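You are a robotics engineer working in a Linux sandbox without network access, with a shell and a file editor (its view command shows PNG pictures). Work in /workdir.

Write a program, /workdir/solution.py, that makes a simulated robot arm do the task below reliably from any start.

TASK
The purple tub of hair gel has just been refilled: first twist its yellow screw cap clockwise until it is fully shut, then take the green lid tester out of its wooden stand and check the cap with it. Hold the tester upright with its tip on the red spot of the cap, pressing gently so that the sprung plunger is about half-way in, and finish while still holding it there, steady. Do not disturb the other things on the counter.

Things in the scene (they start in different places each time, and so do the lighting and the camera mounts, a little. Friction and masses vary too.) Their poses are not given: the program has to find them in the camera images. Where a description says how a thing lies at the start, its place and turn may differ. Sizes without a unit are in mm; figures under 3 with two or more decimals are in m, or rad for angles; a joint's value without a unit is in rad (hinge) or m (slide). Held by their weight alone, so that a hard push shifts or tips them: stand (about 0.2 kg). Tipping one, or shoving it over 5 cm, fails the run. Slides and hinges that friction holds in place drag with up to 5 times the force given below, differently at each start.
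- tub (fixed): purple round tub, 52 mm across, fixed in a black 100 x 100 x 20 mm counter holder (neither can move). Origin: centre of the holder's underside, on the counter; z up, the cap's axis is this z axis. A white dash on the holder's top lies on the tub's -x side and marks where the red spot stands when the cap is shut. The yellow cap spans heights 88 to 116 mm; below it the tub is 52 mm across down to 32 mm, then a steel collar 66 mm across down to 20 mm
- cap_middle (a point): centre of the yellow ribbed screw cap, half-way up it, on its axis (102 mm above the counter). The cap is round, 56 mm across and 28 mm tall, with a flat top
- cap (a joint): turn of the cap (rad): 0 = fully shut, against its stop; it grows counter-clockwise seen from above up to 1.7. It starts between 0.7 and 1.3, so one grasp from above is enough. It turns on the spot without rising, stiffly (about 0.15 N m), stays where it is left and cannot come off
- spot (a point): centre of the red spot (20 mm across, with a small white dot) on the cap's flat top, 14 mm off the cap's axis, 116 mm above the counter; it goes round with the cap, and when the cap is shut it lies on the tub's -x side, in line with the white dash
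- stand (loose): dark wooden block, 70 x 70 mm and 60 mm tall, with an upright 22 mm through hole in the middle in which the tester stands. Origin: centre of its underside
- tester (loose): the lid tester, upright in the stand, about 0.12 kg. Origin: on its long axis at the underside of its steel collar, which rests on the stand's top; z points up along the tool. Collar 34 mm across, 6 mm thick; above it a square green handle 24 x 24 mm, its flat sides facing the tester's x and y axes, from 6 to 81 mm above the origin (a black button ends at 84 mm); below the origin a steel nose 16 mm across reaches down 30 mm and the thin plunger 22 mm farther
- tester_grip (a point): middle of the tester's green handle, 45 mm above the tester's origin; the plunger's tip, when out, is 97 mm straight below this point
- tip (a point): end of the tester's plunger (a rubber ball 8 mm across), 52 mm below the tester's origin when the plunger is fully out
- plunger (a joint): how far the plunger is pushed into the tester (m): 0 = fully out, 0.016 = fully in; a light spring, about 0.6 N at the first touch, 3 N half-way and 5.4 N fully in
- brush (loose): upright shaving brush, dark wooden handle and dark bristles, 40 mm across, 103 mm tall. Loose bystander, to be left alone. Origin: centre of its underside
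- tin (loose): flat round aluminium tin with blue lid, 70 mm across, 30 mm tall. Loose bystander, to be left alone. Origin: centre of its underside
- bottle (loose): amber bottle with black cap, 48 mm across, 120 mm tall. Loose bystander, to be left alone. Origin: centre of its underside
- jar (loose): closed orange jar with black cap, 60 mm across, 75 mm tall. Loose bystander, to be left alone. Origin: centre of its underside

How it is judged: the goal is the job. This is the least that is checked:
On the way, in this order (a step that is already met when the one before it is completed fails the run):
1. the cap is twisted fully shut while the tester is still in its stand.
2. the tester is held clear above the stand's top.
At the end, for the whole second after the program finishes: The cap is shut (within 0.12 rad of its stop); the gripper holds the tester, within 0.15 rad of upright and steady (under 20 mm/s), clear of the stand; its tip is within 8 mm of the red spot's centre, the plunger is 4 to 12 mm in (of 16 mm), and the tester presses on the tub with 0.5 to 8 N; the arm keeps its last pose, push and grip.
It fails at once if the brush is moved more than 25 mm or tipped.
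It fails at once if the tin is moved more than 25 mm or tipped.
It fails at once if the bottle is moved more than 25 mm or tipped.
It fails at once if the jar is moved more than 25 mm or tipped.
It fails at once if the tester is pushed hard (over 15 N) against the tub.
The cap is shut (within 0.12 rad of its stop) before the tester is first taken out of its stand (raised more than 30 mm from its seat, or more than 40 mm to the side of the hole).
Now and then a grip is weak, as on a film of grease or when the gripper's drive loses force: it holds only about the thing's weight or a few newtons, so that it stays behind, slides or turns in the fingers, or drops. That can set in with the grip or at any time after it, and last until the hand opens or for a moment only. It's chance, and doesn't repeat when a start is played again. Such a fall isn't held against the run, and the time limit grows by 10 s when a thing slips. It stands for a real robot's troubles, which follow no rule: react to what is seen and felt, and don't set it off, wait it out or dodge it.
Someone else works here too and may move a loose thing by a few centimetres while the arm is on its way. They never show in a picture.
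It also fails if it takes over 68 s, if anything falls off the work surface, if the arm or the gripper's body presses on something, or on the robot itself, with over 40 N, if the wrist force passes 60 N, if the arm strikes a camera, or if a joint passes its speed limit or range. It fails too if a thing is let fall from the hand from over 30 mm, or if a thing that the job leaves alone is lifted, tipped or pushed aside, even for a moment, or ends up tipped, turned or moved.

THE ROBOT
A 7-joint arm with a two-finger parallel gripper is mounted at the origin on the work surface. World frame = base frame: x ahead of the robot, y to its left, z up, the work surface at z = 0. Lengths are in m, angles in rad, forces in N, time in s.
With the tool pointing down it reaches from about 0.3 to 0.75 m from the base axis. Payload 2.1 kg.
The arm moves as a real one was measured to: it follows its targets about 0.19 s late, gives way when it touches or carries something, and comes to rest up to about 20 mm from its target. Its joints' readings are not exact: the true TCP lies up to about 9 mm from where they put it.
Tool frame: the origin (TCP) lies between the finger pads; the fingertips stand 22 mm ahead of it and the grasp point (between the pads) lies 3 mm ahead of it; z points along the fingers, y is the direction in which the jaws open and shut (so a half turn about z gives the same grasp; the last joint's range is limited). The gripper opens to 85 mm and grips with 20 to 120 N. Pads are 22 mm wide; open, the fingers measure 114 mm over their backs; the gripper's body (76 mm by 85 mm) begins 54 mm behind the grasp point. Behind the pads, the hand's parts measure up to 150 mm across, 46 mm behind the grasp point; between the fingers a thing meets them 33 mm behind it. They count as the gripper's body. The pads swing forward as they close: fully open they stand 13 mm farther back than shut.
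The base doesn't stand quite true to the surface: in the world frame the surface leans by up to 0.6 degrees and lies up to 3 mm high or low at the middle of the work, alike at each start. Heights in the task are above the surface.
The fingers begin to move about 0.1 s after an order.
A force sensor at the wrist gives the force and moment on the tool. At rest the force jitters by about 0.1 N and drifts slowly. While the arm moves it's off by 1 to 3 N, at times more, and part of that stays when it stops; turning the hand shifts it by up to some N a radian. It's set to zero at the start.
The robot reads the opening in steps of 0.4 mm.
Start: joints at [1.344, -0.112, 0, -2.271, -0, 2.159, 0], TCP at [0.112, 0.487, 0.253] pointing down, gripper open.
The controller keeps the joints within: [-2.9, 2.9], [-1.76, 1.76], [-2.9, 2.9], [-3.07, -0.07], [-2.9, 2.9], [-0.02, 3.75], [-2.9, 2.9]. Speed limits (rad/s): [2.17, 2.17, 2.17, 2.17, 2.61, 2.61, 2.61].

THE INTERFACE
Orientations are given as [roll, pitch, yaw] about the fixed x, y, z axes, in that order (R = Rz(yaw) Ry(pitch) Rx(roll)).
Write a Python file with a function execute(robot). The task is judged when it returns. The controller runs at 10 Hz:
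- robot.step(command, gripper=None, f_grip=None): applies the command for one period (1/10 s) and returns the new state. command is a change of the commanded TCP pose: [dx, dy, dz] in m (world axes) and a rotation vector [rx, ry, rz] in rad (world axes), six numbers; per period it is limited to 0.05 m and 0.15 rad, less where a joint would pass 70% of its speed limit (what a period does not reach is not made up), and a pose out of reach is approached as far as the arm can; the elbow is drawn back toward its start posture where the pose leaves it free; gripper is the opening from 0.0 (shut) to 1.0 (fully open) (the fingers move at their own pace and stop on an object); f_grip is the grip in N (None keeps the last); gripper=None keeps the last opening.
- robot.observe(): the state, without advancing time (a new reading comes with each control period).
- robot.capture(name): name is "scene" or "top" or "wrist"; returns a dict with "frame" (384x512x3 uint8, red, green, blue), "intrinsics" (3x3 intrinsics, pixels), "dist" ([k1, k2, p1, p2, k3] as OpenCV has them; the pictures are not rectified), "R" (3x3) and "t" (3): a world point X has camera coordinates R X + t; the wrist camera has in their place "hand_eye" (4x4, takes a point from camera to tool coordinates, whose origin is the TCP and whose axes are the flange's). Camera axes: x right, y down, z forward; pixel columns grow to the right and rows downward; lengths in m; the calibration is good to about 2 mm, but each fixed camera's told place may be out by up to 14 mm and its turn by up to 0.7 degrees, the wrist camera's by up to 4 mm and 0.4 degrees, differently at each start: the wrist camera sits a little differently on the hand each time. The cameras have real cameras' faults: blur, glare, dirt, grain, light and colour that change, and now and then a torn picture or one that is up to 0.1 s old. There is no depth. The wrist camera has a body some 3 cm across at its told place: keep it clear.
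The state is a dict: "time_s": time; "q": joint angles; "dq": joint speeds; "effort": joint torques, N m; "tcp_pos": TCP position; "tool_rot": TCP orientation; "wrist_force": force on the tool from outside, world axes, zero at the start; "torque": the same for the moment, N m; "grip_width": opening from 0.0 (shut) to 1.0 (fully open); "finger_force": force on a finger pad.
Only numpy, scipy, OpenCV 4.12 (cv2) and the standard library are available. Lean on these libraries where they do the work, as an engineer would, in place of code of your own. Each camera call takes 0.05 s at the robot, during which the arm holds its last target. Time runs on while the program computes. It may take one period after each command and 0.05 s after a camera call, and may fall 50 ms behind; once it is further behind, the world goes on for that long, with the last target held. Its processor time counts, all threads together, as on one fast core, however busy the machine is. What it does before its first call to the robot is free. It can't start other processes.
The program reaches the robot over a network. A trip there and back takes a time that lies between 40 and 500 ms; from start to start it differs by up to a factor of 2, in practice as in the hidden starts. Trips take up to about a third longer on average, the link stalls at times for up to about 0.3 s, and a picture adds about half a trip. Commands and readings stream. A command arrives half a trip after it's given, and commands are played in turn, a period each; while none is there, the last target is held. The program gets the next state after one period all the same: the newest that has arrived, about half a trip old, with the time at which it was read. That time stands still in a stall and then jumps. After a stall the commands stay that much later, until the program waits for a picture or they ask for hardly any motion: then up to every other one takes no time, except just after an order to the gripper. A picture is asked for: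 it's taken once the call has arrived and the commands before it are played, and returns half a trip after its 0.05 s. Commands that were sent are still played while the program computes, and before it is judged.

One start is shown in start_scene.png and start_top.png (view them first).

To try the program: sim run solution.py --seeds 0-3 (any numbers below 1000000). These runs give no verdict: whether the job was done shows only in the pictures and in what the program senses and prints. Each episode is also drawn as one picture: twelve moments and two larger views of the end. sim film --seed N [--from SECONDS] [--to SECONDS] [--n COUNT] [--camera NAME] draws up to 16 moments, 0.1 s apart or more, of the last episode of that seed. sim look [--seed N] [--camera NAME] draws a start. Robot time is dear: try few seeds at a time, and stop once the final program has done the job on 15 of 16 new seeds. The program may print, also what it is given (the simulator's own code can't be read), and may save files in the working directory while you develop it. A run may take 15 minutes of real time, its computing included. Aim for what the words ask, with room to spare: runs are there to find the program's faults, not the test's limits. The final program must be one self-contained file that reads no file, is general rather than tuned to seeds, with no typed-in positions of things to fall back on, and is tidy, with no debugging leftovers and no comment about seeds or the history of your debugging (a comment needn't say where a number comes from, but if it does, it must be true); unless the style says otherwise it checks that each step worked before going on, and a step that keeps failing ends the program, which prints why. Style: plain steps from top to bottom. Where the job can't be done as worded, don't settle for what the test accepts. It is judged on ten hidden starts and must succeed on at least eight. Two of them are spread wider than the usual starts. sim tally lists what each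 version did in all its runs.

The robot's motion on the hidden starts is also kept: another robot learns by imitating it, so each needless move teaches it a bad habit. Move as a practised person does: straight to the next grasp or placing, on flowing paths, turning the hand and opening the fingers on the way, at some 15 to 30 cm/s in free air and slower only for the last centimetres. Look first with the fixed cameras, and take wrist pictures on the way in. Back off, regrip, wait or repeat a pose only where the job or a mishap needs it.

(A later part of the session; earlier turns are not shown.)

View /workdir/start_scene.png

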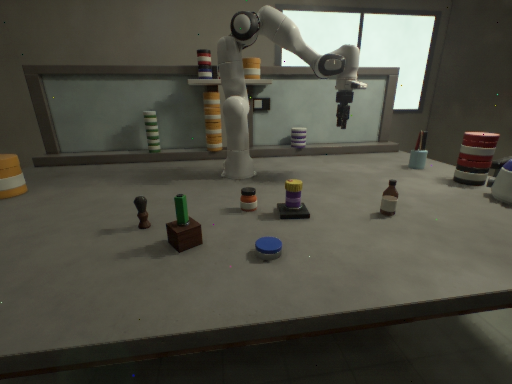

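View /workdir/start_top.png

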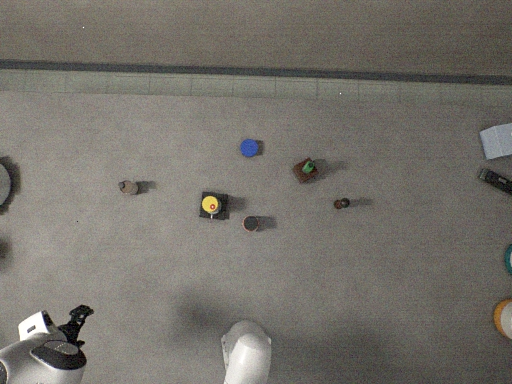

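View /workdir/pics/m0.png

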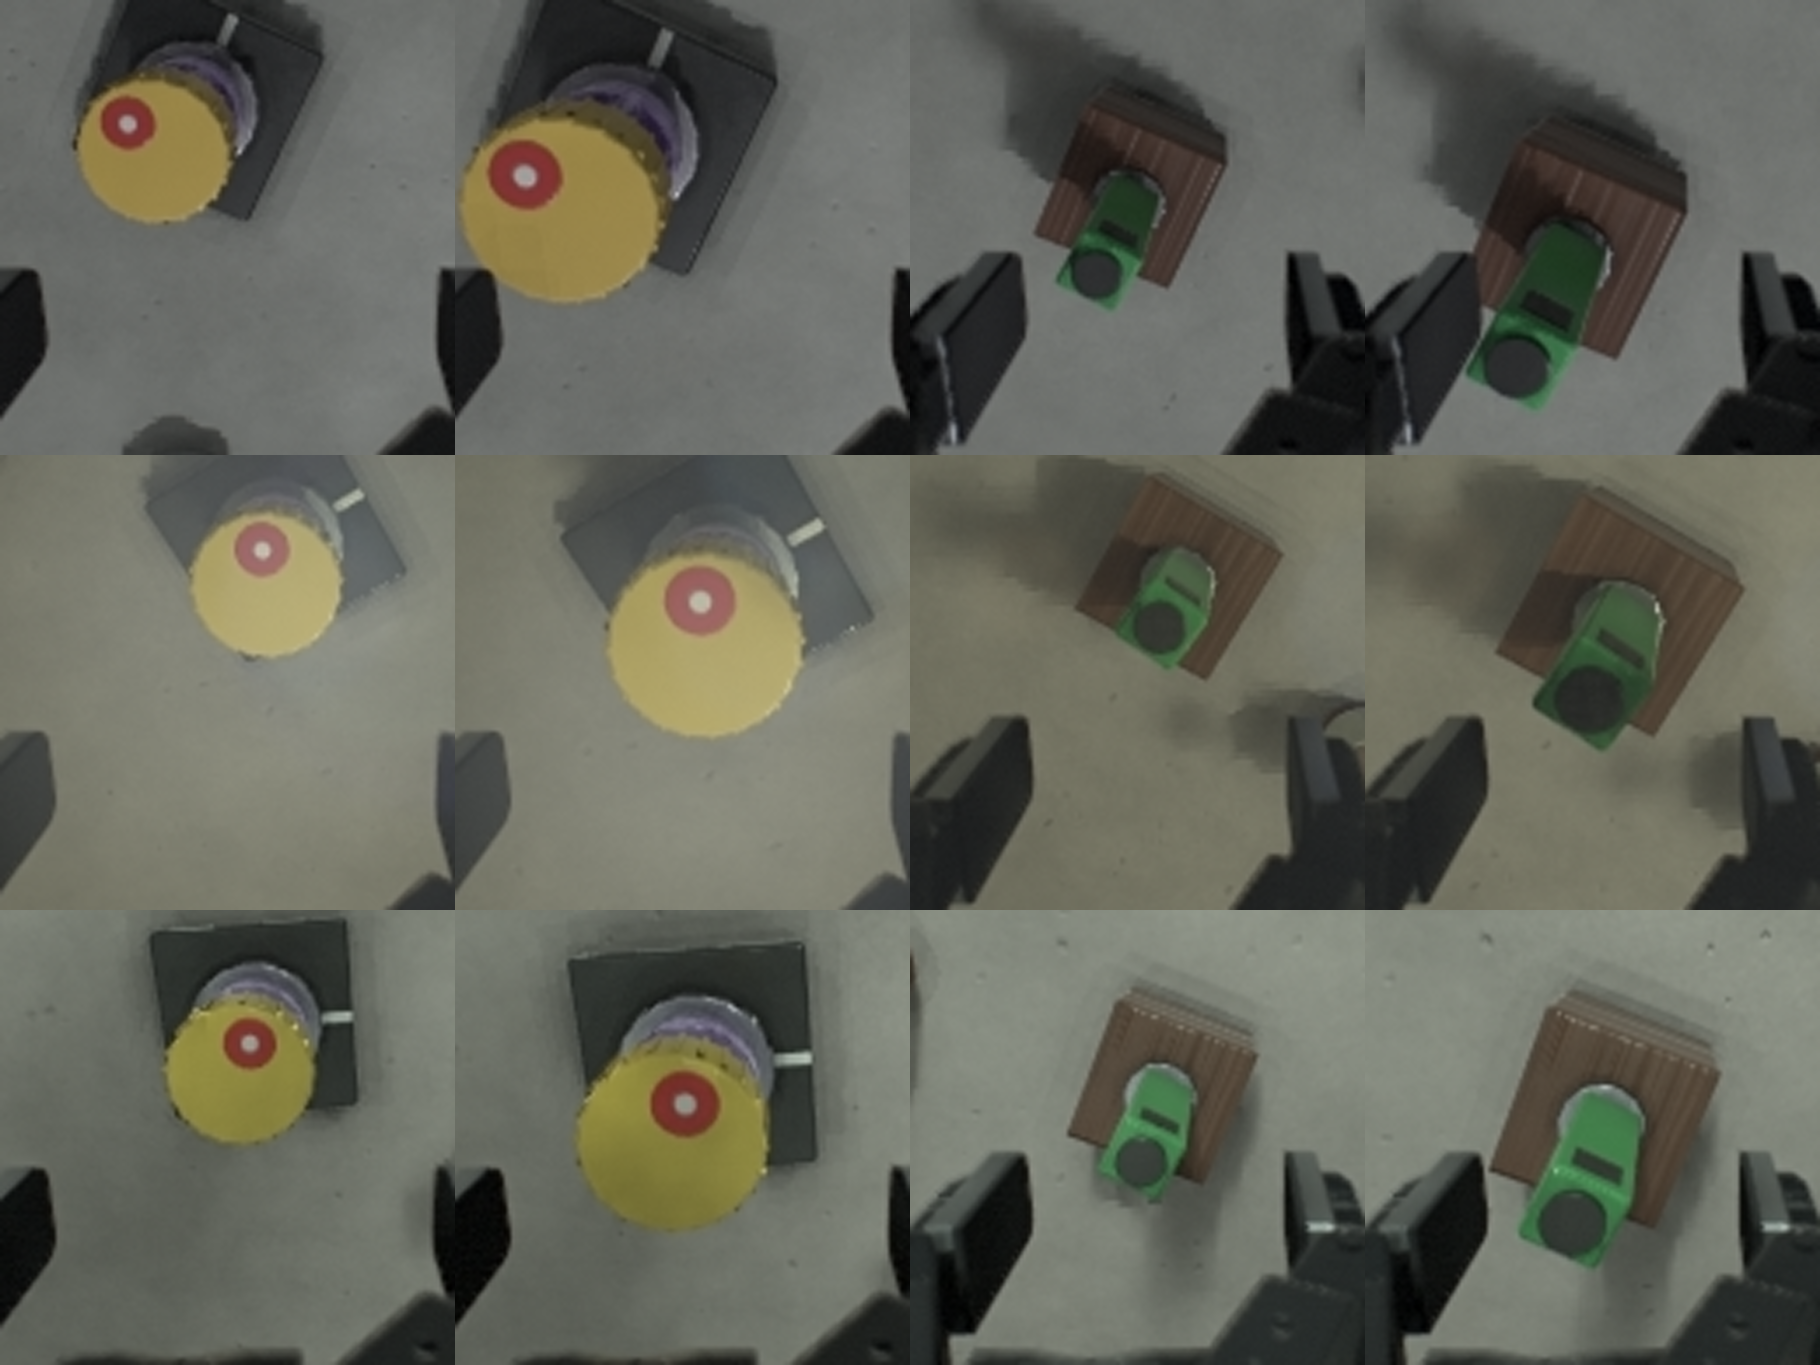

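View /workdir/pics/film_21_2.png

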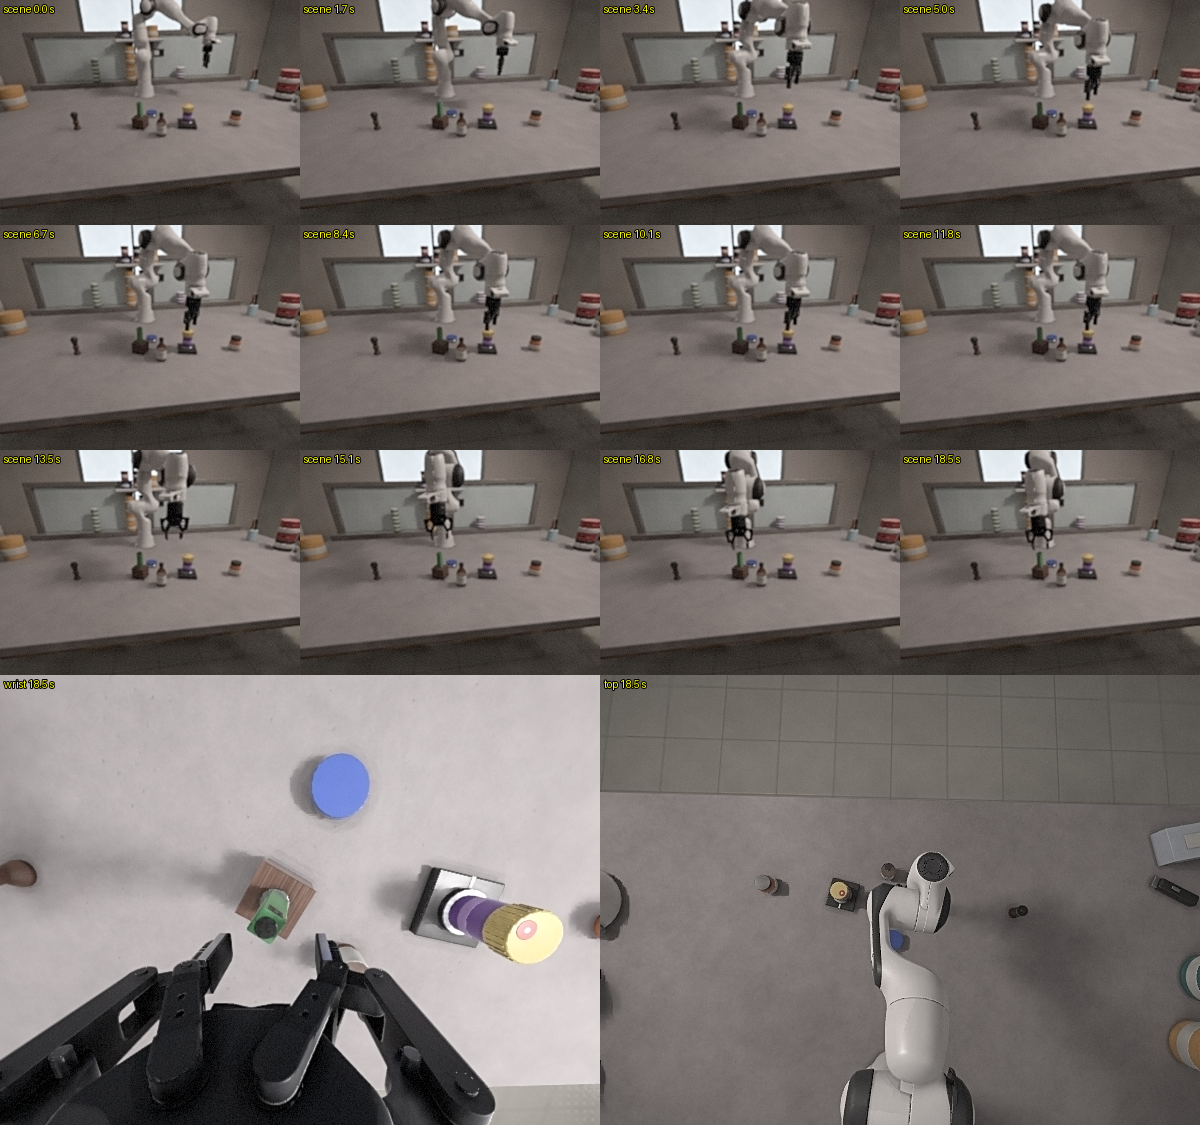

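```bash
cd /workdir; cat > dev/vis.py <<'EOF'
import cv2
import numpy as np
from scipy.optimize import least_squares
from scipy.spatial.transform import Rotation

UP = np.array([0.0, 0.0, 1.0])
CAP_RADIUS, CAP_TOP, CAP_MIDDLE = 0.028, 0.116, 0.102
SPOT_RADIUS, SPOT_OFFSET = 0.010, 0.014

def ring(radius, count=48):
    angles = np.linspace(0, 2 * np.pi, count, endpoint=False)
    return radius * np.c_[np.cos(angles), np.sin(angles), np.zeros(count)]

def handle_points(round_=0.002):
    s=0.012-round_
    c=np.array([[x,y,z] for x in (-s,s) for y in (-s,s) for z in (0.006,0.081)])
    return (c[:,None]+ring(round_,8)).reshape(-1,3)
HANDLE=handle_points()
NORMALS=ring(1,48)[:,:2]

def yellow(r,g,b): return np.minimum(r,g)-b-0.5*np.abs(r-g)
def green(r,g,b): return g-np.maximum(r,b)
def red(r,g,b): return r-g-0.7*np.abs(g-b)

class View:
    def __init__(s, shot, pos=None, rot=None):
        s.K=np.array(shot['intrinsics'],float); s.dist=np.array(shot['dist'],float)
        if 'hand_eye' in shot:
            he=np.array(shot['hand_eye']); s.R=(rot@he[:3,:3]).T; s.eye=pos+rot@he[:3,3]
        else:
            s.R=np.array(shot['R']); s.eye=-s.R.T@np.array(shot['t'])
        img=cv2.GaussianBlur(shot['frame'].astype(np.float32),(0,0),0.7)
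        grey=np.median(img[:230:4,::4].reshape(-1,3),axis=0)
        s.img=img*(100/grey)
    def project(s,P):
        P=np.asarray(P,float).reshape(-1,3)
        return cv2.projectPoints((P-s.eye)@s.R.T,np.zeros(3),np.zeros(3),s.K,s.dist)[0].reshape(-1,2)
    def ray(s,px):
        n=cv2.undistortPoints(np.asarray(px,float).reshape(-1,1,2),s.K,s.dist).reshape(-1,2)
        return np.c_[n,np.ones(len(n))]@s.R
    def on_plane(s,px,z):
        d=s.ray(px); return s.eye+d*((z-s.eye[2])/d[:,2:])
    def score(s,colour):
        r,g,b=cv2.split(s.img)
        return colour(r,g,b)/(np.maximum(np.maximum(r,g),b)+20)
if __name__=='__main__':
    import pickle,glob
    rows=[]
    for f in sorted(glob.glob('data/q_*.pkl')):
        log,pics,cap,tes=pickle.load(open(f,'rb'))
        row=[]
        for k,c in ((0,yellow),(1,yellow),(1,red),(3,green),(4,green)):
            v=View(pics[k][0],pics[k][1]['tcp_pos'],Rotation.from_euler('xyz',pics[k][1]['tool_rot']).as_matrix())
            row.append(cv2.applyColorMap(cv2.resize(np.clip(v.score(c)[150:280,165:295]*400+55,0,255).astype(np.uint8),None,fx=3,fy=3,interpolation=cv2.INTER_CUBIC),cv2.COLORMAP_TURBO))
        rows.append(np.hstack(row))
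    cv2.imwrite('pics/m0.png',np.vstack(rows))
EOF
python3 dev/vis.py
```

View /workdir/pics/m0.png

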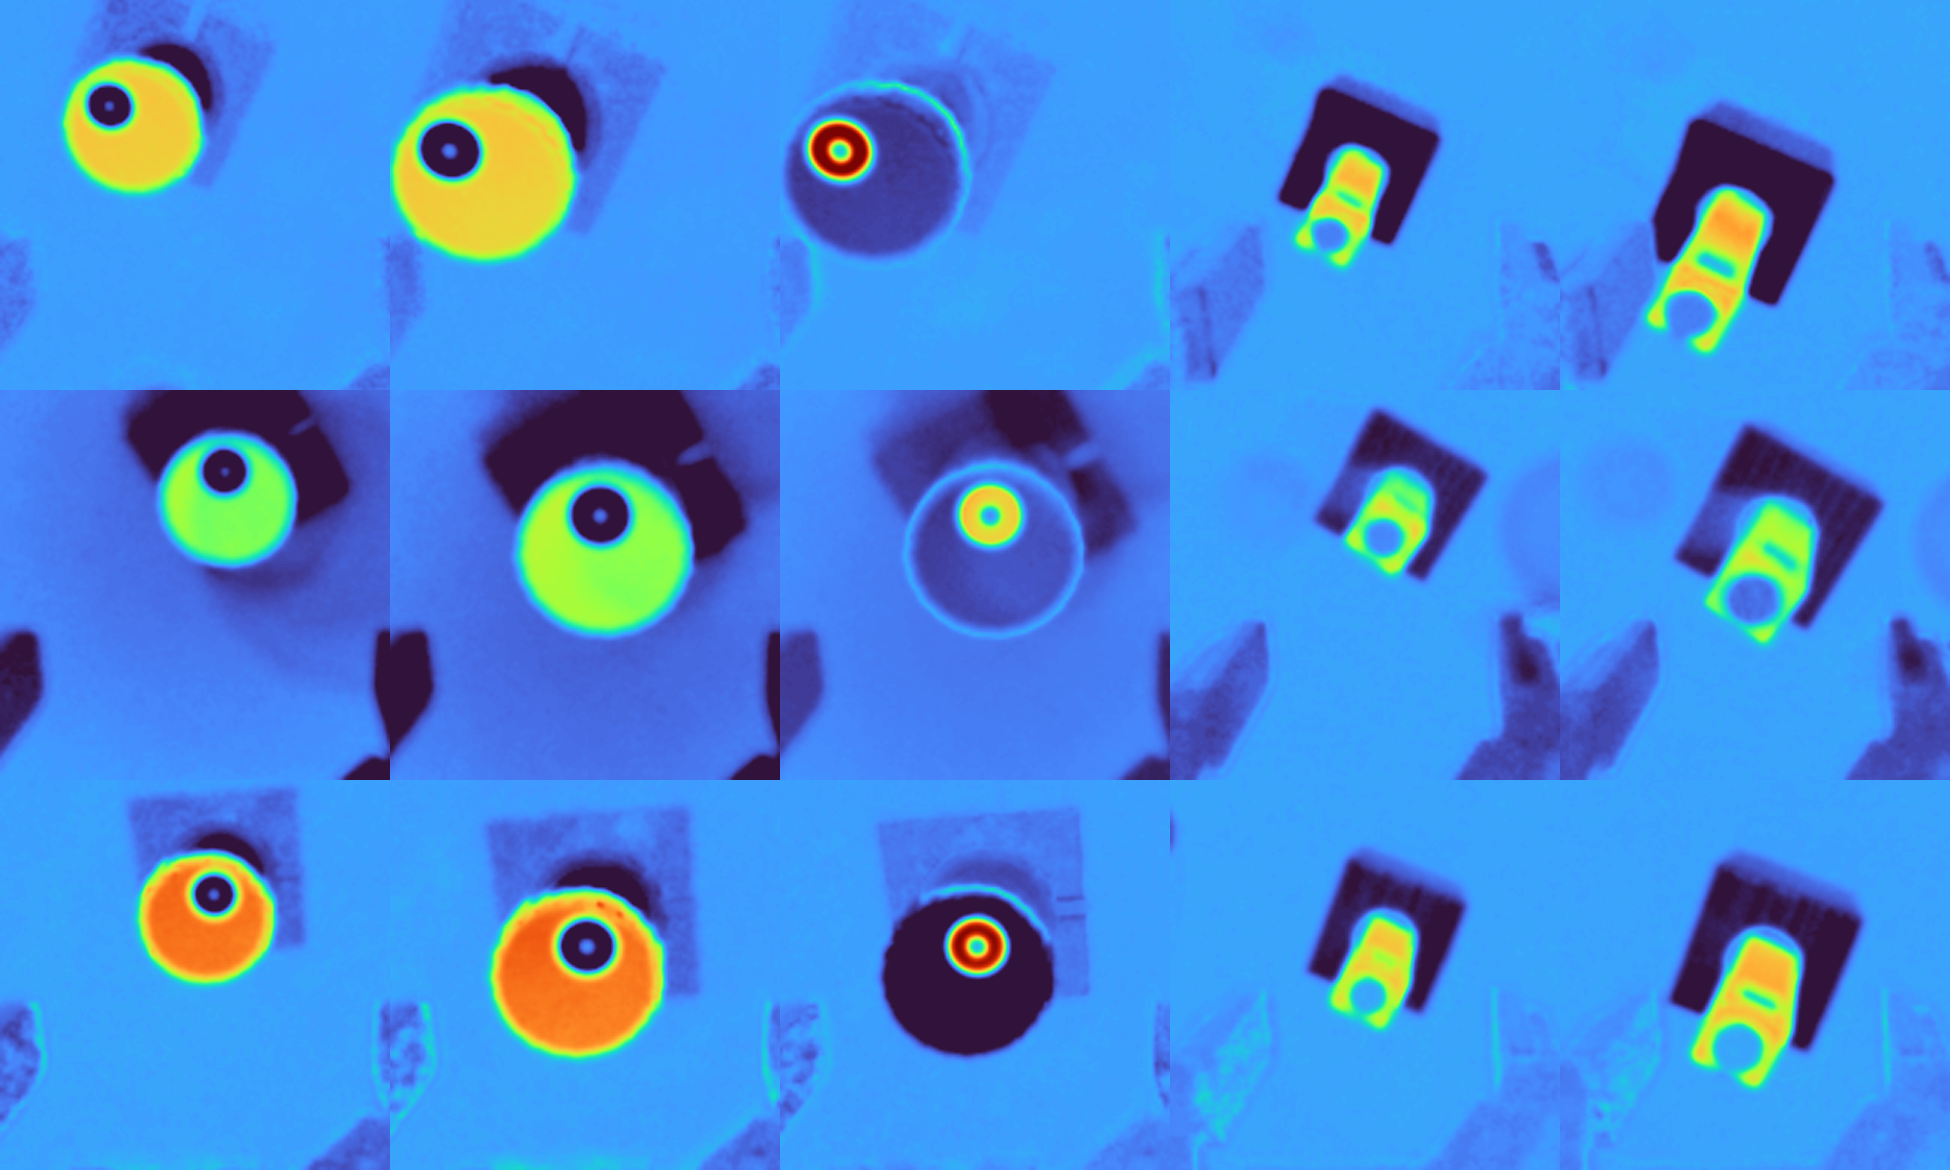

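```bash
cd /workdir; cat > solution.py <<'EOF'
import cv2
import numpy as np
from scipy.interpolate import BSpline
from scipy.optimize import least_squares
from scipy.spatial.transform import Rotation

UP = np.array([0.0, 0.0, 1.0])
PERIOD = 0.1
LAG = 0.28
CAP_RADIUS, CAP_TOP, CAP_HEIGHT = 0.028, 0.116, 0.028
SPOT_RADIUS, SPOT_OFFSET = 0.010, 0.014
STAND_TOP, TIP_LENGTH, GRIP_HEIGHT = 0.060, 0.052, 0.060


class Failure(Exception):
    pass


def wrap(angle, period=2 * np.pi):
    return (angle + period / 2) % period - period / 2


def ring(radius, count=48):
    angles = np.linspace(0, 2 * np.pi, count, endpoint=False)
    return radius * np.c_[np.cos(angles), np.sin(angles), np.zeros(count)]


def turn(yaw):
    return Rotation.from_rotvec(yaw * UP)


def down(yaw):
    return Rotation.from_euler("xyz", [np.pi, 0, yaw])


def heading(vector):
    return np.arctan2(vector[1], vector[0])


def yaw_of(rot):
    return heading(rot.apply([1, 0, 0]))


CAP = np.r_[ring(CAP_RADIUS), ring(CAP_RADIUS) - CAP_HEIGHT * UP]
SPOT = ring(SPOT_RADIUS)
HANDLE = np.concatenate([ring(0.002, 8) + [x, y, z] for x in (-0.01, 0.01) for y in (-0.01, 0.01) for z in (0.006, 0.081)])
NORMALS = ring(1)[:, :2]


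def yellow(r, g, b):
    return np.minimum(r, g) - b - 0.5 * np.abs(r - g)


def green(r, g, b):
    return g - np.maximum(r, b)


def red(r, g, b):
    return r - g - 0.7 * np.abs(g - b)


class View:
    def __init__(self, shot, pos=None, rot=None):
        self.matrix = np.array(shot["intrinsics"], float)
        self.dist = np.array(shot["dist"], float)
        self.hand_pos, self.hand_rot = pos, rot
        if "hand_eye" in shot:
            hand_eye = np.array(shot["hand_eye"])
            self.axes = (rot.as_matrix() @ hand_eye[:3, :3]).T
            self.eye = pos + rot.apply(hand_eye[:3, 3])
        else:
            self.axes = np.array(shot["R"])
            self.eye = -self.axes.T @ np.array(shot["t"])
        image = cv2.GaussianBlur(shot["frame"].astype(np.float32), (0, 0), 0.7)
        grey = np.median(image[:240:4, ::4].reshape(-1, 3), axis=0)
        self.image = image * (100 / np.maximum(grey, 1))

    def project(self, points):
        local = (np.reshape(points, (-1, 3)) - self.eye) @ self.axes.T
        return cv2.projectPoints(local, np.zeros(3), np.zeros(3), self.matrix, self.dist)[0].reshape(-1, 2)

    def on_plane(self, pixels, height):
        flat = cv2.undistortPoints(np.reshape(pixels, (-1, 1, 2)).astype(float), self.matrix, self.dist).reshape(-1, 2)
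        rays = np.c_[flat, np.ones(len(flat))] @ self.axes
        return self.eye + rays * (height - self.eye[2]) / rays[:, 2:]

    def sample(self, points):
        pixels = self.project(points).astype(np.float32)
        return cv2.remap(self.image, pixels[None], None, cv2.INTER_LINEAR)[0].mean(axis=1)

    def outline(self, colour, region):
        """Edge pixels of the strongest patch of a colour within the picture of the convex region."""
        inside = np.zeros(self.image.shape[:2], np.uint8)
        cv2.fillConvexPoly(inside, cv2.convexHull(self.project(region).clip(-2000, 2000).astype(np.int32)), 1)
        x, y, w, h = cv2.boundingRect(inside)
        if min(w, h) < 4:
            return None
        r, g, b = cv2.split(self.image[y:y + h, x:x + w])
        score = colour(r, g, b) / (np.maximum(np.maximum(r, g), b) + 20) * inside[y:y + h, x:x + w]
        smooth = cv2.GaussianBlur(score, (0, 0), 1.0)
        if smooth.max() < 0.1:
            return None
        count, labels = cv2.connectedComponents((smooth > max(0.06, 0.25 * smooth.max())).astype(np.uint8))
        patch = labels == 1 + np.bincount(labels.ravel(), smooth.ravel() ** 2)[1:].argmax()
        if patch.sum() < 15:
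            return None
        level = 0.5 * np.percentile(score[patch], 65)
        score *= cv2.dilate(patch.astype(np.uint8), np.ones((5, 5), np.uint8))
        fine = cv2.resize(score, None, fx=4, fy=4) > level
        edges = np.concatenate(cv2.findContours(fine.astype(np.uint8), cv2.RETR_EXTERNAL, cv2.CHAIN_APPROX_NONE)[0])
        return (cv2.convexHull(edges)[:, 0] + 0.5) / 4 - 0.5 + [x, y]

    def fit(self, outline, shape, pos, rot, spread):
        extent = (outline @ NORMALS.T).max(axis=0)

        def pose(change):
            change = change * spread
            return pos + change[:3], rot * Rotation.from_rotvec(change[3:])

        def misfit(change):
            p, r = pose(change)
            return (self.project(p + r.apply(shape)) @ NORMALS.T).max(axis=0) - extent

        best = least_squares(lambda c: np.r_[np.arcsinh(2 * misfit(c)) / 2, c], np.zeros(6), method="lm", max_nfev=100, xtol=1e-3, ftol=1e-3).x
        return *pose(best), np.abs(misfit(best)).mean()


def around(point, radius, below=0.0, above=0.0):
    return point + np.r_[ring(radius, 16) - below * UP, ring(radius, 16) + above * UP]


def middle(outline):
    return (outline.min(axis=0) + outline.max(axis=0)) / 2


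WORK = np.array([[x, y, 0.11] for x in (0.22, 0.8) for y in (-0.55, 0.55)])


def locate(views, colour, height):
    seen = [(view, middle(edge)) for view in views if (edge := view.outline(colour, WORK)) is not None]
    if not seen:
        return None
    start = seen[0][0].on_plane(seen[0][1], height)[0]
    return least_squares(lambda p: np.r_[np.concatenate([v.project(p)[0] - px for v, px in seen]) / 3, (p[2] - height) / 0.003], start).x


def see_cap(view, guess, reach=0.06):
    edge = view.outline(yellow, around(guess, CAP_RADIUS + reach, CAP_HEIGHT))
    if edge is None:
        return None
    start = view.on_plane(middle(edge), guess[2] - 0.01)[0] + 0.01 * UP
    pos, _, error = view.fit(edge, CAP, start, turn(0), np.array([0.02, 0.02, 0.006, 0, 0, 0]))
    print("cap", np.round(pos * 1000, 1), round(error, 2))
    return pos


def see_spot(view, cap, reach=0.0):
    edge = view.outline(red, around(cap, CAP_RADIUS + reach))
    if edge is None:
        return None
    pos, _, error = view.fit(edge, SPOT, view.on_plane(middle(edge), cap[2])[0], turn(0), np.array([0.01, 0.01, 0, 0, 0, 0]))
    print("spot", np.round(pos * 1000, 1), round(error, 2), np.linalg.norm(pos - cap), heading(pos - cap))
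    return pos


def see_dash(view, cap):
    spokes = ring(1, 180)
    base = cap - (CAP_TOP - 0.020) * UP
    light = np.array([view.sample(base + radius * spokes) for radius in np.linspace(0.039, 0.046, 4)])
    ridge = np.median(light - np.maximum(np.roll(light, 5, 1), np.roll(light, -5, 1)), axis=0)
    ridge = (ridge + np.roll(ridge, 1) + np.roll(ridge, -1)) / 3
    print("dash", heading(spokes[ridge.argmax()]), ridge.max(), np.sort(ridge)[-10])
    return heading(spokes[ridge.argmax()])


def see_tester(view, guess, reach=0.07):
    edge = view.outline(green, around(guess, reach, 0, 0.085))
    if edge is None:
        return None
    start = view.on_plane(middle(edge), guess[2] + 0.055)[0] - 0.055 * UP
    extent = (edge @ NORMALS.T).max(axis=0)
    width = extent + np.roll(extent, len(extent) // 2)

    def mismatch(yaw):
        return np.std(np.ptp(view.project(start + turn(yaw).apply(HANDLE)) @ NORMALS.T, axis=0) - width)

    yaw = min(np.arange(0, np.pi / 2, 0.1), key=mismatch)
    pos, rot, error = view.fit(edge, HANDLE, start, turn(yaw), np.array([0.02, 0.02, 0.003, 0, 0, 0.3]))
    print("tester", np.round(pos * 1000, 1), round(yaw_of(rot), 3), round(error, 2))
    return pos, yaw_of(rot)


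class Arm:
    def __init__(self, robot):
        self.robot = robot
        self.read(robot.observe())
        self.aim, self.aim_rot = self.pos, self.rot
        self.sent = self.pos
        self.trim = np.zeros(3)
        self.speed = 0.0
        self.history = [(self.time, self.aim)]

    def read(self, state):
        self.state = state
        self.time = state["time_s"]
        self.pos = np.array(state["tcp_pos"])
        self.rot = Rotation.from_euler("xyz", state["tool_rot"])
        self.force = np.array(state["wrist_force"])
        self.width = 0.085 * state["grip_width"]

    def step(self, aim=None, rot=None, opening=None, grip=None, gain=0.0):
        aim = self.aim if aim is None else aim
        rot = self.aim_rot if rot is None else rot
        command = np.r_[aim + self.trim - self.sent, (rot * self.aim_rot.inv()).as_rotvec()]
        self.speed = np.linalg.norm(aim - self.aim) / PERIOD
        self.sent, self.aim, self.aim_rot = aim + self.trim, aim, rot
        self.read(self.robot.step(command, None if opening is None else opening / 0.085, grip))
        self.history.append((self.time, aim))
        times, aims = zip(*self.history[-12:])
        due = np.array([np.interp(self.time - LAG, times, column) for column in np.transpose(aims)])
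        self.trim = np.clip(self.trim + gain * (due - self.pos), -0.025, 0.025)

    def look(self):
        shot = self.robot.capture("wrist")
        self.read(self.robot.observe())
        return View(shot, self.pos, self.rot)

    def glide(self, points, rot=None, speed=0.28, end_speed=0.0, opening=None, gain=0.0):
        points = np.array([self.aim, *points])
        degree = min(2, len(points) - 1)
        knots = np.r_[np.zeros(degree), np.linspace(0, 1, len(points) - degree + 1), np.ones(degree)]
        path = BSpline(knots, points, degree)(np.linspace(0, 1, 200))
        along = np.r_[0, np.cumsum(np.linalg.norm(np.diff(path, axis=0), axis=1))]
        accel = 0.5
        pace = np.minimum(np.sqrt(self.speed ** 2 + 2 * accel * along), np.sqrt(end_speed ** 2 + 2 * accel * (along[-1] - along))).clip(0.005, speed)
        clock = np.r_[0, np.cumsum(np.diff(along) / ((pace[1:] + pace[:-1]) / 2))]
        first = self.aim_rot
        swing = np.zeros(3) if rot is None else (rot * first.inv()).as_rotvec()
        steps = max(1, round(clock[-1] / PERIOD), int(np.ceil(1.5 * np.linalg.norm(swing) / 0.12)))
        for share in np.arange(1, steps + 1) / steps:
            aim = np.array([np.interp(share * clock[-1], clock, column) for column in path.T])
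            self.step(aim, Rotation.from_rotvec(swing * share ** 2 * (3 - 2 * share)) * first, opening, gain=gain)

    def hold(self, n, **kw):
        for _ in range(n):
            self.step(**kw)


def execute(robot):
    arm = Arm(robot)
    views = [View(robot.capture(name)) for name in ("top", "scene")]
    cap = locate(views, yellow, 0.104)
    cap[2] = CAP_TOP
    tester = locate(views, green, 0.105)
    tester[2] = STAND_TOP
    print("coarse", cap, tester)

    arm.glide([cap + 0.15 * UP, cap + 0.095 * UP], down(0.7), end_speed=0.1)
    view = arm.look()
    cap = see_cap(view, cap); see_spot(view, cap); see_dash(view, cap)
    arm.glide([cap + 0.035 * UP], speed=0.12, end_speed=0.07)
    view = arm.look()
    cap = see_cap(view, cap); spot = see_spot(view, cap); dash = see_dash(view, cap)
    arm.glide([cap - 0.012 * UP], speed=0.07, gain=0.2)
    arm.hold(3, gain=0.2)
    view = arm.look()
    c = see_cap(view, cap); see_spot(view, c); see_dash(view, c)
    arm.hold(8, opening=0.0, grip=50)
    view = arm.look()
    angle = wrap(heading(spot - cap) - dash)
    print("angle", angle)
    yaw = yaw_of(arm.aim_rot)
    for a in np.r_[np.linspace(0, angle - 0.1, 13)[1:], np.arange(angle - 0.07, angle + 0.15, 0.03)]:
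        arm.step(rot=down(yaw - a))
    arm.hold(3)
    view = arm.look()
    c = see_cap(view, cap); see_spot(view, c); see_dash(view, c)
    arm.hold(4, opening=0.085)
    yaw = yaw_of(arm.aim_rot)
    arm.glide([cap + 0.13 * UP, tester + 0.21 * UP, tester + 0.16 * UP], end_speed=0.1)
    tester, side = see_tester(arm.look(), tester)
    yaw += wrap(side - yaw, np.pi / 2)
    arm.glide([tester + 0.115 * UP], down(yaw), speed=0.12, end_speed=0.07, opening=0.06)
    tester, side = see_tester(arm.look(), tester)
    yaw += wrap(side - yaw, np.pi / 2)
    arm.glide([tester + (GRIP_HEIGHT + 0.003) * UP], down(yaw), speed=0.07, gain=0.2)
    arm.hold(3, gain=0.2)
    see_tester(arm.look(), tester)
    arm.hold(8, opening=0.0, grip=50)
    see_tester(arm.look(), tester)
    tip = arm.rot.inv().apply(tester - TIP_LENGTH * UP - arm.pos)
    print("tip", tip)
    spot = cap + SPOT_OFFSET * turn(dash).apply([1, 0, 0])
    goal = spot - arm.aim_rot.apply(tip)
    arm.glide([arm.aim + 0.08 * UP], end_speed=0.2)
    arm.glide([arm.aim + 0.12 * UP, goal + 0.08 * UP, goal + 0.04 * UP], end_speed=0.05)
    view = arm.look()
    spot = see_spot(view, cap, 0.01)
    goal = spot - arm.rot.apply(tip)
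    arm.glide([goal + 0.01 * UP], speed=0.06, end_speed=0.02, gain=0.2)
    arm.look()
    arm.glide([goal - 0.008 * UP], speed=0.015, gain=0.2)
    arm.hold(10)
    arm.look()
EOF
cat > dev/harness.py <<'EOF'


import pickle as _pk, time as _tm, builtins as _bi
_execute = execute
class _Rec:
    def __init__(s, r): s.r=r; s.log=[]; s.n=0
    def step(s,c,g=None,f=None):
        st=s.r.step(c,g,f); s.log.append(('step',np.array(c),g,f,st)); s.t=st['time_s']; return st
    def observe(s):
        st=s.r.observe(); s.log.append(('obs',st)); s.t=st['time_s']; return st
    def capture(s,n):
        c=s.r.capture(n); s.log.append(('cap',n,c)); return c
def execute(robot):
    global print
    r=_Rec(robot); r.t=0
    def print(*a):
        r.log.append(('say',' '.join(map(str,a)))); _bi.print('%.1f'%r.t,*a)
    try: _execute(r)
    finally:
        tag='%05d'%(abs(sum(next(e for e in r.log if e[0]=='cap')[2]['t'])*1e7)%1e5)
        _bi.print('TAG',tag)
        _pk.dump(r.log,open('/workdir/data/r_%s.pkl'%tag,'wb'))
EOF
cat > dev/run.sh <<'EOF'
#!/bin/bash
# usage: run.sh seeds [extra file]
cd /workdir; cat solution.py dev/harness.py $2 > dev/logged.py
sim run dev/logged.py --seeds $1 > dev/last.txt 2>&1; cat dev/last.txt
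python3 - <<'P'
import re,os
t=open('/workdir/dev/last.txt').read()
for b in re.split(r'(?m)^(?=seed \d+:)',t):
    m=re.match(r'seed (\d+):',b); g=re.search(r'TAG (\d+)',b)
    if m and g: os.replace('/workdir/data/r_%s.pkl'%g[1],'/workdir/data/s%s.pkl'%m[1])
P
EOF
chmod +x dev/run.sh
cat > dev/show.py <<'EOF'
import pickle,sys,numpy as np
from scipy.spatial.transform import Rotation as Ro
np.set_printoptions(precision=1,suppress=True,linewidth=200)
log=pickle.load(open('/workdir/data/s%s.pkl'%sys.argv[1],'rb'))
t0,t1=(float(sys.argv[2]),float(sys.argv[3])) if len(sys.argv)>2 else (0,99)
c=None;t=0
def f(a,k=1): return ' '.join('%6.1f'%(x*k) for x in a)
for e in log:
    if e[0] in('obs','step'):
        s=e[-1];t=s['time_s'];R=Ro.from_euler('xyz',s['tool_rot'])
        if c is None: c=s['tcp_pos'].copy(); Rc=R
        if e[0]=='step': c=c+e[1][:3]; Rc=Ro.from_rotvec(e[1][3:])*Rc
        if t0<=t<=t1: print('%5.2f'%t,f(s['tcp_pos'],1000),'|',f(c-s['tcp_pos'],1000),'| y%.3f'%s['tool_rot'][2],f((Rc*R.inv()).as_rotvec(),1000),'|F',f(s['wrist_force']),'|Tz %.2f'%s['torque'][2],'w%.1f ff%.1f'%(s['grip_width']*85,s['finger_force']))
    elif t0<=t<=t1: print('   --',e[1])
EOF
cat > dev/pics.py <<'EOF'
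import pickle,sys,cv2,numpy as np
rows=[]
for s in sys.argv[1:]:
    log=pickle.load(open('/workdir/data/s%s.pkl'%s,'rb'))
    ims=[cv2.resize(e[2]['frame'][130:310,150:330,::-1],None,fx=1.7,fy=1.7,interpolation=cv2.INTER_CUBIC) for e in log if e[0]=='cap' and e[1]=='wrist']
    for i,im in enumerate(ims): cv2.putText(im,'%s.%d'%(s,i),(3,14),0,0.5,(0,255,255))
    while len(ims)%6: ims.append(np.zeros_like(ims[0]))
    rows+=[np.hstack(ims[i:i+6]) for i in range(0,len(ims),6)]
cv2.imwrite('/workdir/pics/m0.png',np.vstack(rows))
EOF
dev/run.sh 2-3; python3 dev/pics.py 2 3; python3 dev/show.py 2 2.5 30
```

View /workdir/pics/m0.png

```text
seed 2: stopped at 5.68 s: the arm or the gripper's body pressed on something with over 40 N (gripper body on cap_c0) (5.68 s, 0.13 s of it while the program computed)
  peaks (forces smoothed over 0.04 s; joint_speed as a share of its limit): {'wrist_N': 12.05, 'joint_speed': 0.24}
  printed:
    0.0 coarse [0.6028634  0.18855668 0.116     ] [ 0.58064473 -0.06426807  0.06      ]
    3.0 cap [614.2 179.6 102.8] 0.99
    3.0 spot [603.6 168.6 102.8] 0.12 0.015251943345769734 -2.3350608043654213
    3.0 dash 2.9321531433504737 59.99765 0.5828425
    3.8 cap [605.1 187.5 100.7] 1.51
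    3.8 spot [593.9 175.8 100.7] 0.56 0.016168956874358775 -2.333520950574556
    3.8 dash 2.9670597283903604 73.069855 0.16285706
    5.2 cap [603.5 187.4 110.9] 1.61
    5.2 spot [592.1 178.7 110.9] 1.46 0.01429658832681454 -2.4840933845400204
    5.2 dash 2.897246558310587 72.12849 5.2074165
    TAG 13755
seed 3: ran (21.83 s, 0.07 s of it while the program computed)
  peaks (forces smoothed over 0.04 s; joint_speed as a share of its limit): {'wrist_N': 16.91, 'joint_speed': 0.33}
  printed:
    0.0 coarse [ 0.55687178 -0.15818707  0.116     ] [0.53558464 0.20079091 0.06      ]
    3.6 cap [ 566.8 -175.5  112.1] 0.81
    3.6 spot [ 563.6 -189.2  112.1] 0.35 0.01402451048704016 -1.798087912173332
    3.6 dash -0.4537856055185261 49.623943 25.686707
    4.4 cap [ 558.8 -162.8  109.1] 0.69
    4.4 spot [ 555.9 -176.8  109.1] 0.2 0.014242642550075752 -1.7783416538514354
    4.4 dash -2.7227136331111543 48.79062 1.9116449
    5.7 cap [ 558.5 -159.4  117. ] 1.96
    5.7 spot [ 556.5 -171.5  117. ] 0.65 0.012254942440887033 -1.7363610139656596
    5.7 dash -2.7576202181510405 51.94704 5.2688885
    6.7 angle 0.9443719792597189
    9.2 cap [ 557.5 -163.6  115.8] 4.61
    9.2 spot [ 545.9 -167.2  115.8] 0.75 0.012132015718289745 -2.837231536585719
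    9.2 dash -2.7925268031909276 66.74753 13.197189
    11.9 tester [537. 211.  56.] 1.049 1.11
    12.4 tester [540.8 203.7  48.7] 1.073 0.78
    13.8 tester [540.5 200.7  54.9] 1.119 2.19
    14.8 tester [542.  195.5  51.8] 0.464 4.22
    14.8 tip [ 0.00111218 -0.00129902  0.11357622]
    17.5 spot [ 546.5 -176.8  109.1] 0.15 0.018677554090283058 -2.291950418125689
    TAG 41840
seed 2 drawn, picture: /workdir/pics/film_23_2.png
seed 3 drawn, picture: /workdir/pics/film_23_3.png
2 run
 2.57  493.9  244.4  248.3 |   72.9  -33.9  -12.6 | y0.780   -1.1   12.2  -54.6 |F   -0.3   -0.3    1.4 |Tz -0.00 w84.9 ff0.0
 2.67  517.5  230.6  245.4 |   67.4  -31.1  -15.8 | y0.754   -2.4   15.5  -42.5 |F   -1.6    0.2   -0.9 |Tz -0.01 w84.9 ff0.0
 2.76  539.0  218.1  241.8 |   58.9  -26.5  -20.4 | y0.734   -3.2   19.0  -30.6 |F    0.3    1.6   -2.0 |Tz -0.01 w84.9 ff0.0
 2.88  564.2  202.9  235.3 |   38.6  -14.4  -24.3 | y0.712   -2.1   22.4  -12.0 |F   -0.4    0.2    0.0 |Tz -0.01 w84.9 ff0.0
   -- wrist
 3.03  589.0  186.6  222.1 |   13.8    2.0  -11.1 | y0.693    4.9   19.2    7.2 |F    1.5   -1.1    1.3 |Tz -0.01 w84.9 ff0.0
   -- cap [614.2 179.6 102.8] 0.99
   -- spot [603.6 168.6 102.8] 0.12 0.015251943345769734 -2.3350608043654213
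   -- dash 2.9321531433504737 59.99765 0.5828425
 3.13  596.2  182.0  212.4 |    8.6    5.0  -14.0 | y0.688   11.0   11.4   12.4 |F    1.0   -1.0   -0.1 |Tz -0.01 w84.9 ff0.0
 3.22  598.6  181.8  206.9 |    8.2    3.7  -21.1 | y0.686   15.2    6.5   13.5 |F    0.3   -1.4   -0.4 |Tz -0.01 w84.9 ff0.0
 3.33  598.4  183.5  200.9 |   10.3    0.4  -27.8 | y0.688   17.3   -1.1   11.6 |F    0.2   -0.7    0.6 |Tz -0.01 w84.9 ff0.0
 3.42  598.2  184.3  193.7 |   12.5   -1.9  -33.1 | y0.689   17.9   -7.2   10.7 |F   -0.9    0.0    0.7 |Tz -0.01 w84.9 ff0.0
 3.53  600.4  183.5  183.2 |   12.2   -2.7  -35.3 | y0.689   18.0   -8.3   10.4 |F    1.3    0.5    1.0 |Tz -0.01 w84.9 ff0.0
 3.63  603.2  181.7  171.2 |   10.9   -2.1  -33.4 | y0.689   18.5   -8.6   10.5 |F   -0.4   -0.9    0.5 |Tz -0.00 w84.9 ff0.0
   -- wrist
 3.79  607.2  178.5  150.1 |    6.9    1.1  -12.4 | y0.689   20.3   -9.8   10.7 |F   -0.6    0.2    0.1 |Tz -0.00 w84.9 ff0.0
   -- cap [605.1 187.5 100.7] 1.51
   -- spot [593.9 175.8 100.7] 0.56 0.016168956874358775 -2.333520950574556
   -- dash 2.9670597283903604 73.069855 0.16285706
 3.95  608.6  176.0  135.4 |    4.3    4.7   -4.2 | y0.689   23.5  -13.8   11.3 |F    0.6   -0.0   -0.5 |Tz -0.00 w84.9 ff0.0
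 4.04  608.6  175.8  133.1 |    4.2    6.7   -8.3 | y0.689   24.2  -14.8   11.4 |F    0.4   -0.7   -0.5 |Tz -0.00 w84.9 ff0.0
 4.15  608.8  177.4  132.7 |    3.8    7.0  -14.2 | y0.690   21.5  -13.4    9.5 |F   -0.7   -0.2    0.6 |Tz -0.01 w84.9 ff0.0
 4.24  608.9  179.7  130.8 |    3.3    6.4  -19.0 | y0.693   18.0  -12.1    7.0 |F   -0.1   -0.5    0.5 |Tz -0.01 w84.9 ff0.0
 4.34  609.0  182.2  126.1 |    2.7    5.2  -21.1 | y0.696   15.2  -11.6    4.0 |F    0.3   -0.2    0.5 |Tz -0.01 w84.9 ff0.0
 4.43  609.1  184.1  120.0 |    2.0    4.3  -22.2 | y0.699   13.5  -11.9    1.4 |F   -0.4   -0.4    0.1 |Tz -0.01 w84.9 ff0.0
 4.54  609.1  186.0  111.8 |    1.1    3.2  -20.8 | y0.701   12.3  -12.7   -1.1 |F   -1.0   -0.2    0.2 |Tz -0.00 w84.9 ff0.0
 4.64  609.0  187.4  104.0 |    0.6    1.8  -16.1 | y0.703   11.2  -13.3   -3.0 |F    0.1   -0.5    0.9 |Tz -0.01 w84.9 ff0.0
 4.73  608.9  188.5   97.1 |    0.5    0.3   -9.4 | y0.704   10.1  -13.8   -4.4 |F    0.8   -0.6    0.9 |Tz -0.01 w84.9 ff0.0
 4.73  608.9  188.5   97.1 |    0.0   -0.1   -9.5 | y0.704   10.1  -13.8   -4.4 |F    0.8   -0.6    0.9 |Tz -0.01 w84.9 ff0.0
 4.94  608.1  189.6   86.8 |    0.3   -1.7    0.7 | y0.705    7.0  -16.6   -5.0 |F   -0.1   -0.2   -0.6 |Tz -0.01 w84.9 ff0.0
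   -- wrist
 5.21  608.4  189.3   85.8 |    0.0   -1.4    1.6 | y0.703    2.7  -17.3   -3.0 |F   -0.1   -0.4    0.1 |Tz 0.00 w84.9 ff0.0
   -- cap [603.5 187.4 110.9] 1.61
   -- spot [592.1 178.7 110.9] 1.46 0.01429658832681454 -2.4840933845400204
   -- dash 2.897246558310587 72.12849 5.2074165
 5.38  608.5  189.2   85.6 |   -0.7   -1.7    2.2 | y0.703    0.7  -17.8   -2.7 |F   -0.2   -0.2   -0.1 |Tz -0.00 w84.9 ff0.0
 5.48  608.5  189.0   85.6 |   -0.7   -1.6    2.2 | y0.703    0.6  -17.8   -2.6 |F   -0.2    0.1   -0.0 |Tz -0.01 w83.5 ff0.0
 5.59  608.5  189.1   85.5 |   -0.7   -1.6    2.3 | y0.704    0.8  -17.8   -4.2 |F   -0.6    0.3    0.7 |Tz -0.02 w69.4 ff0.0
```

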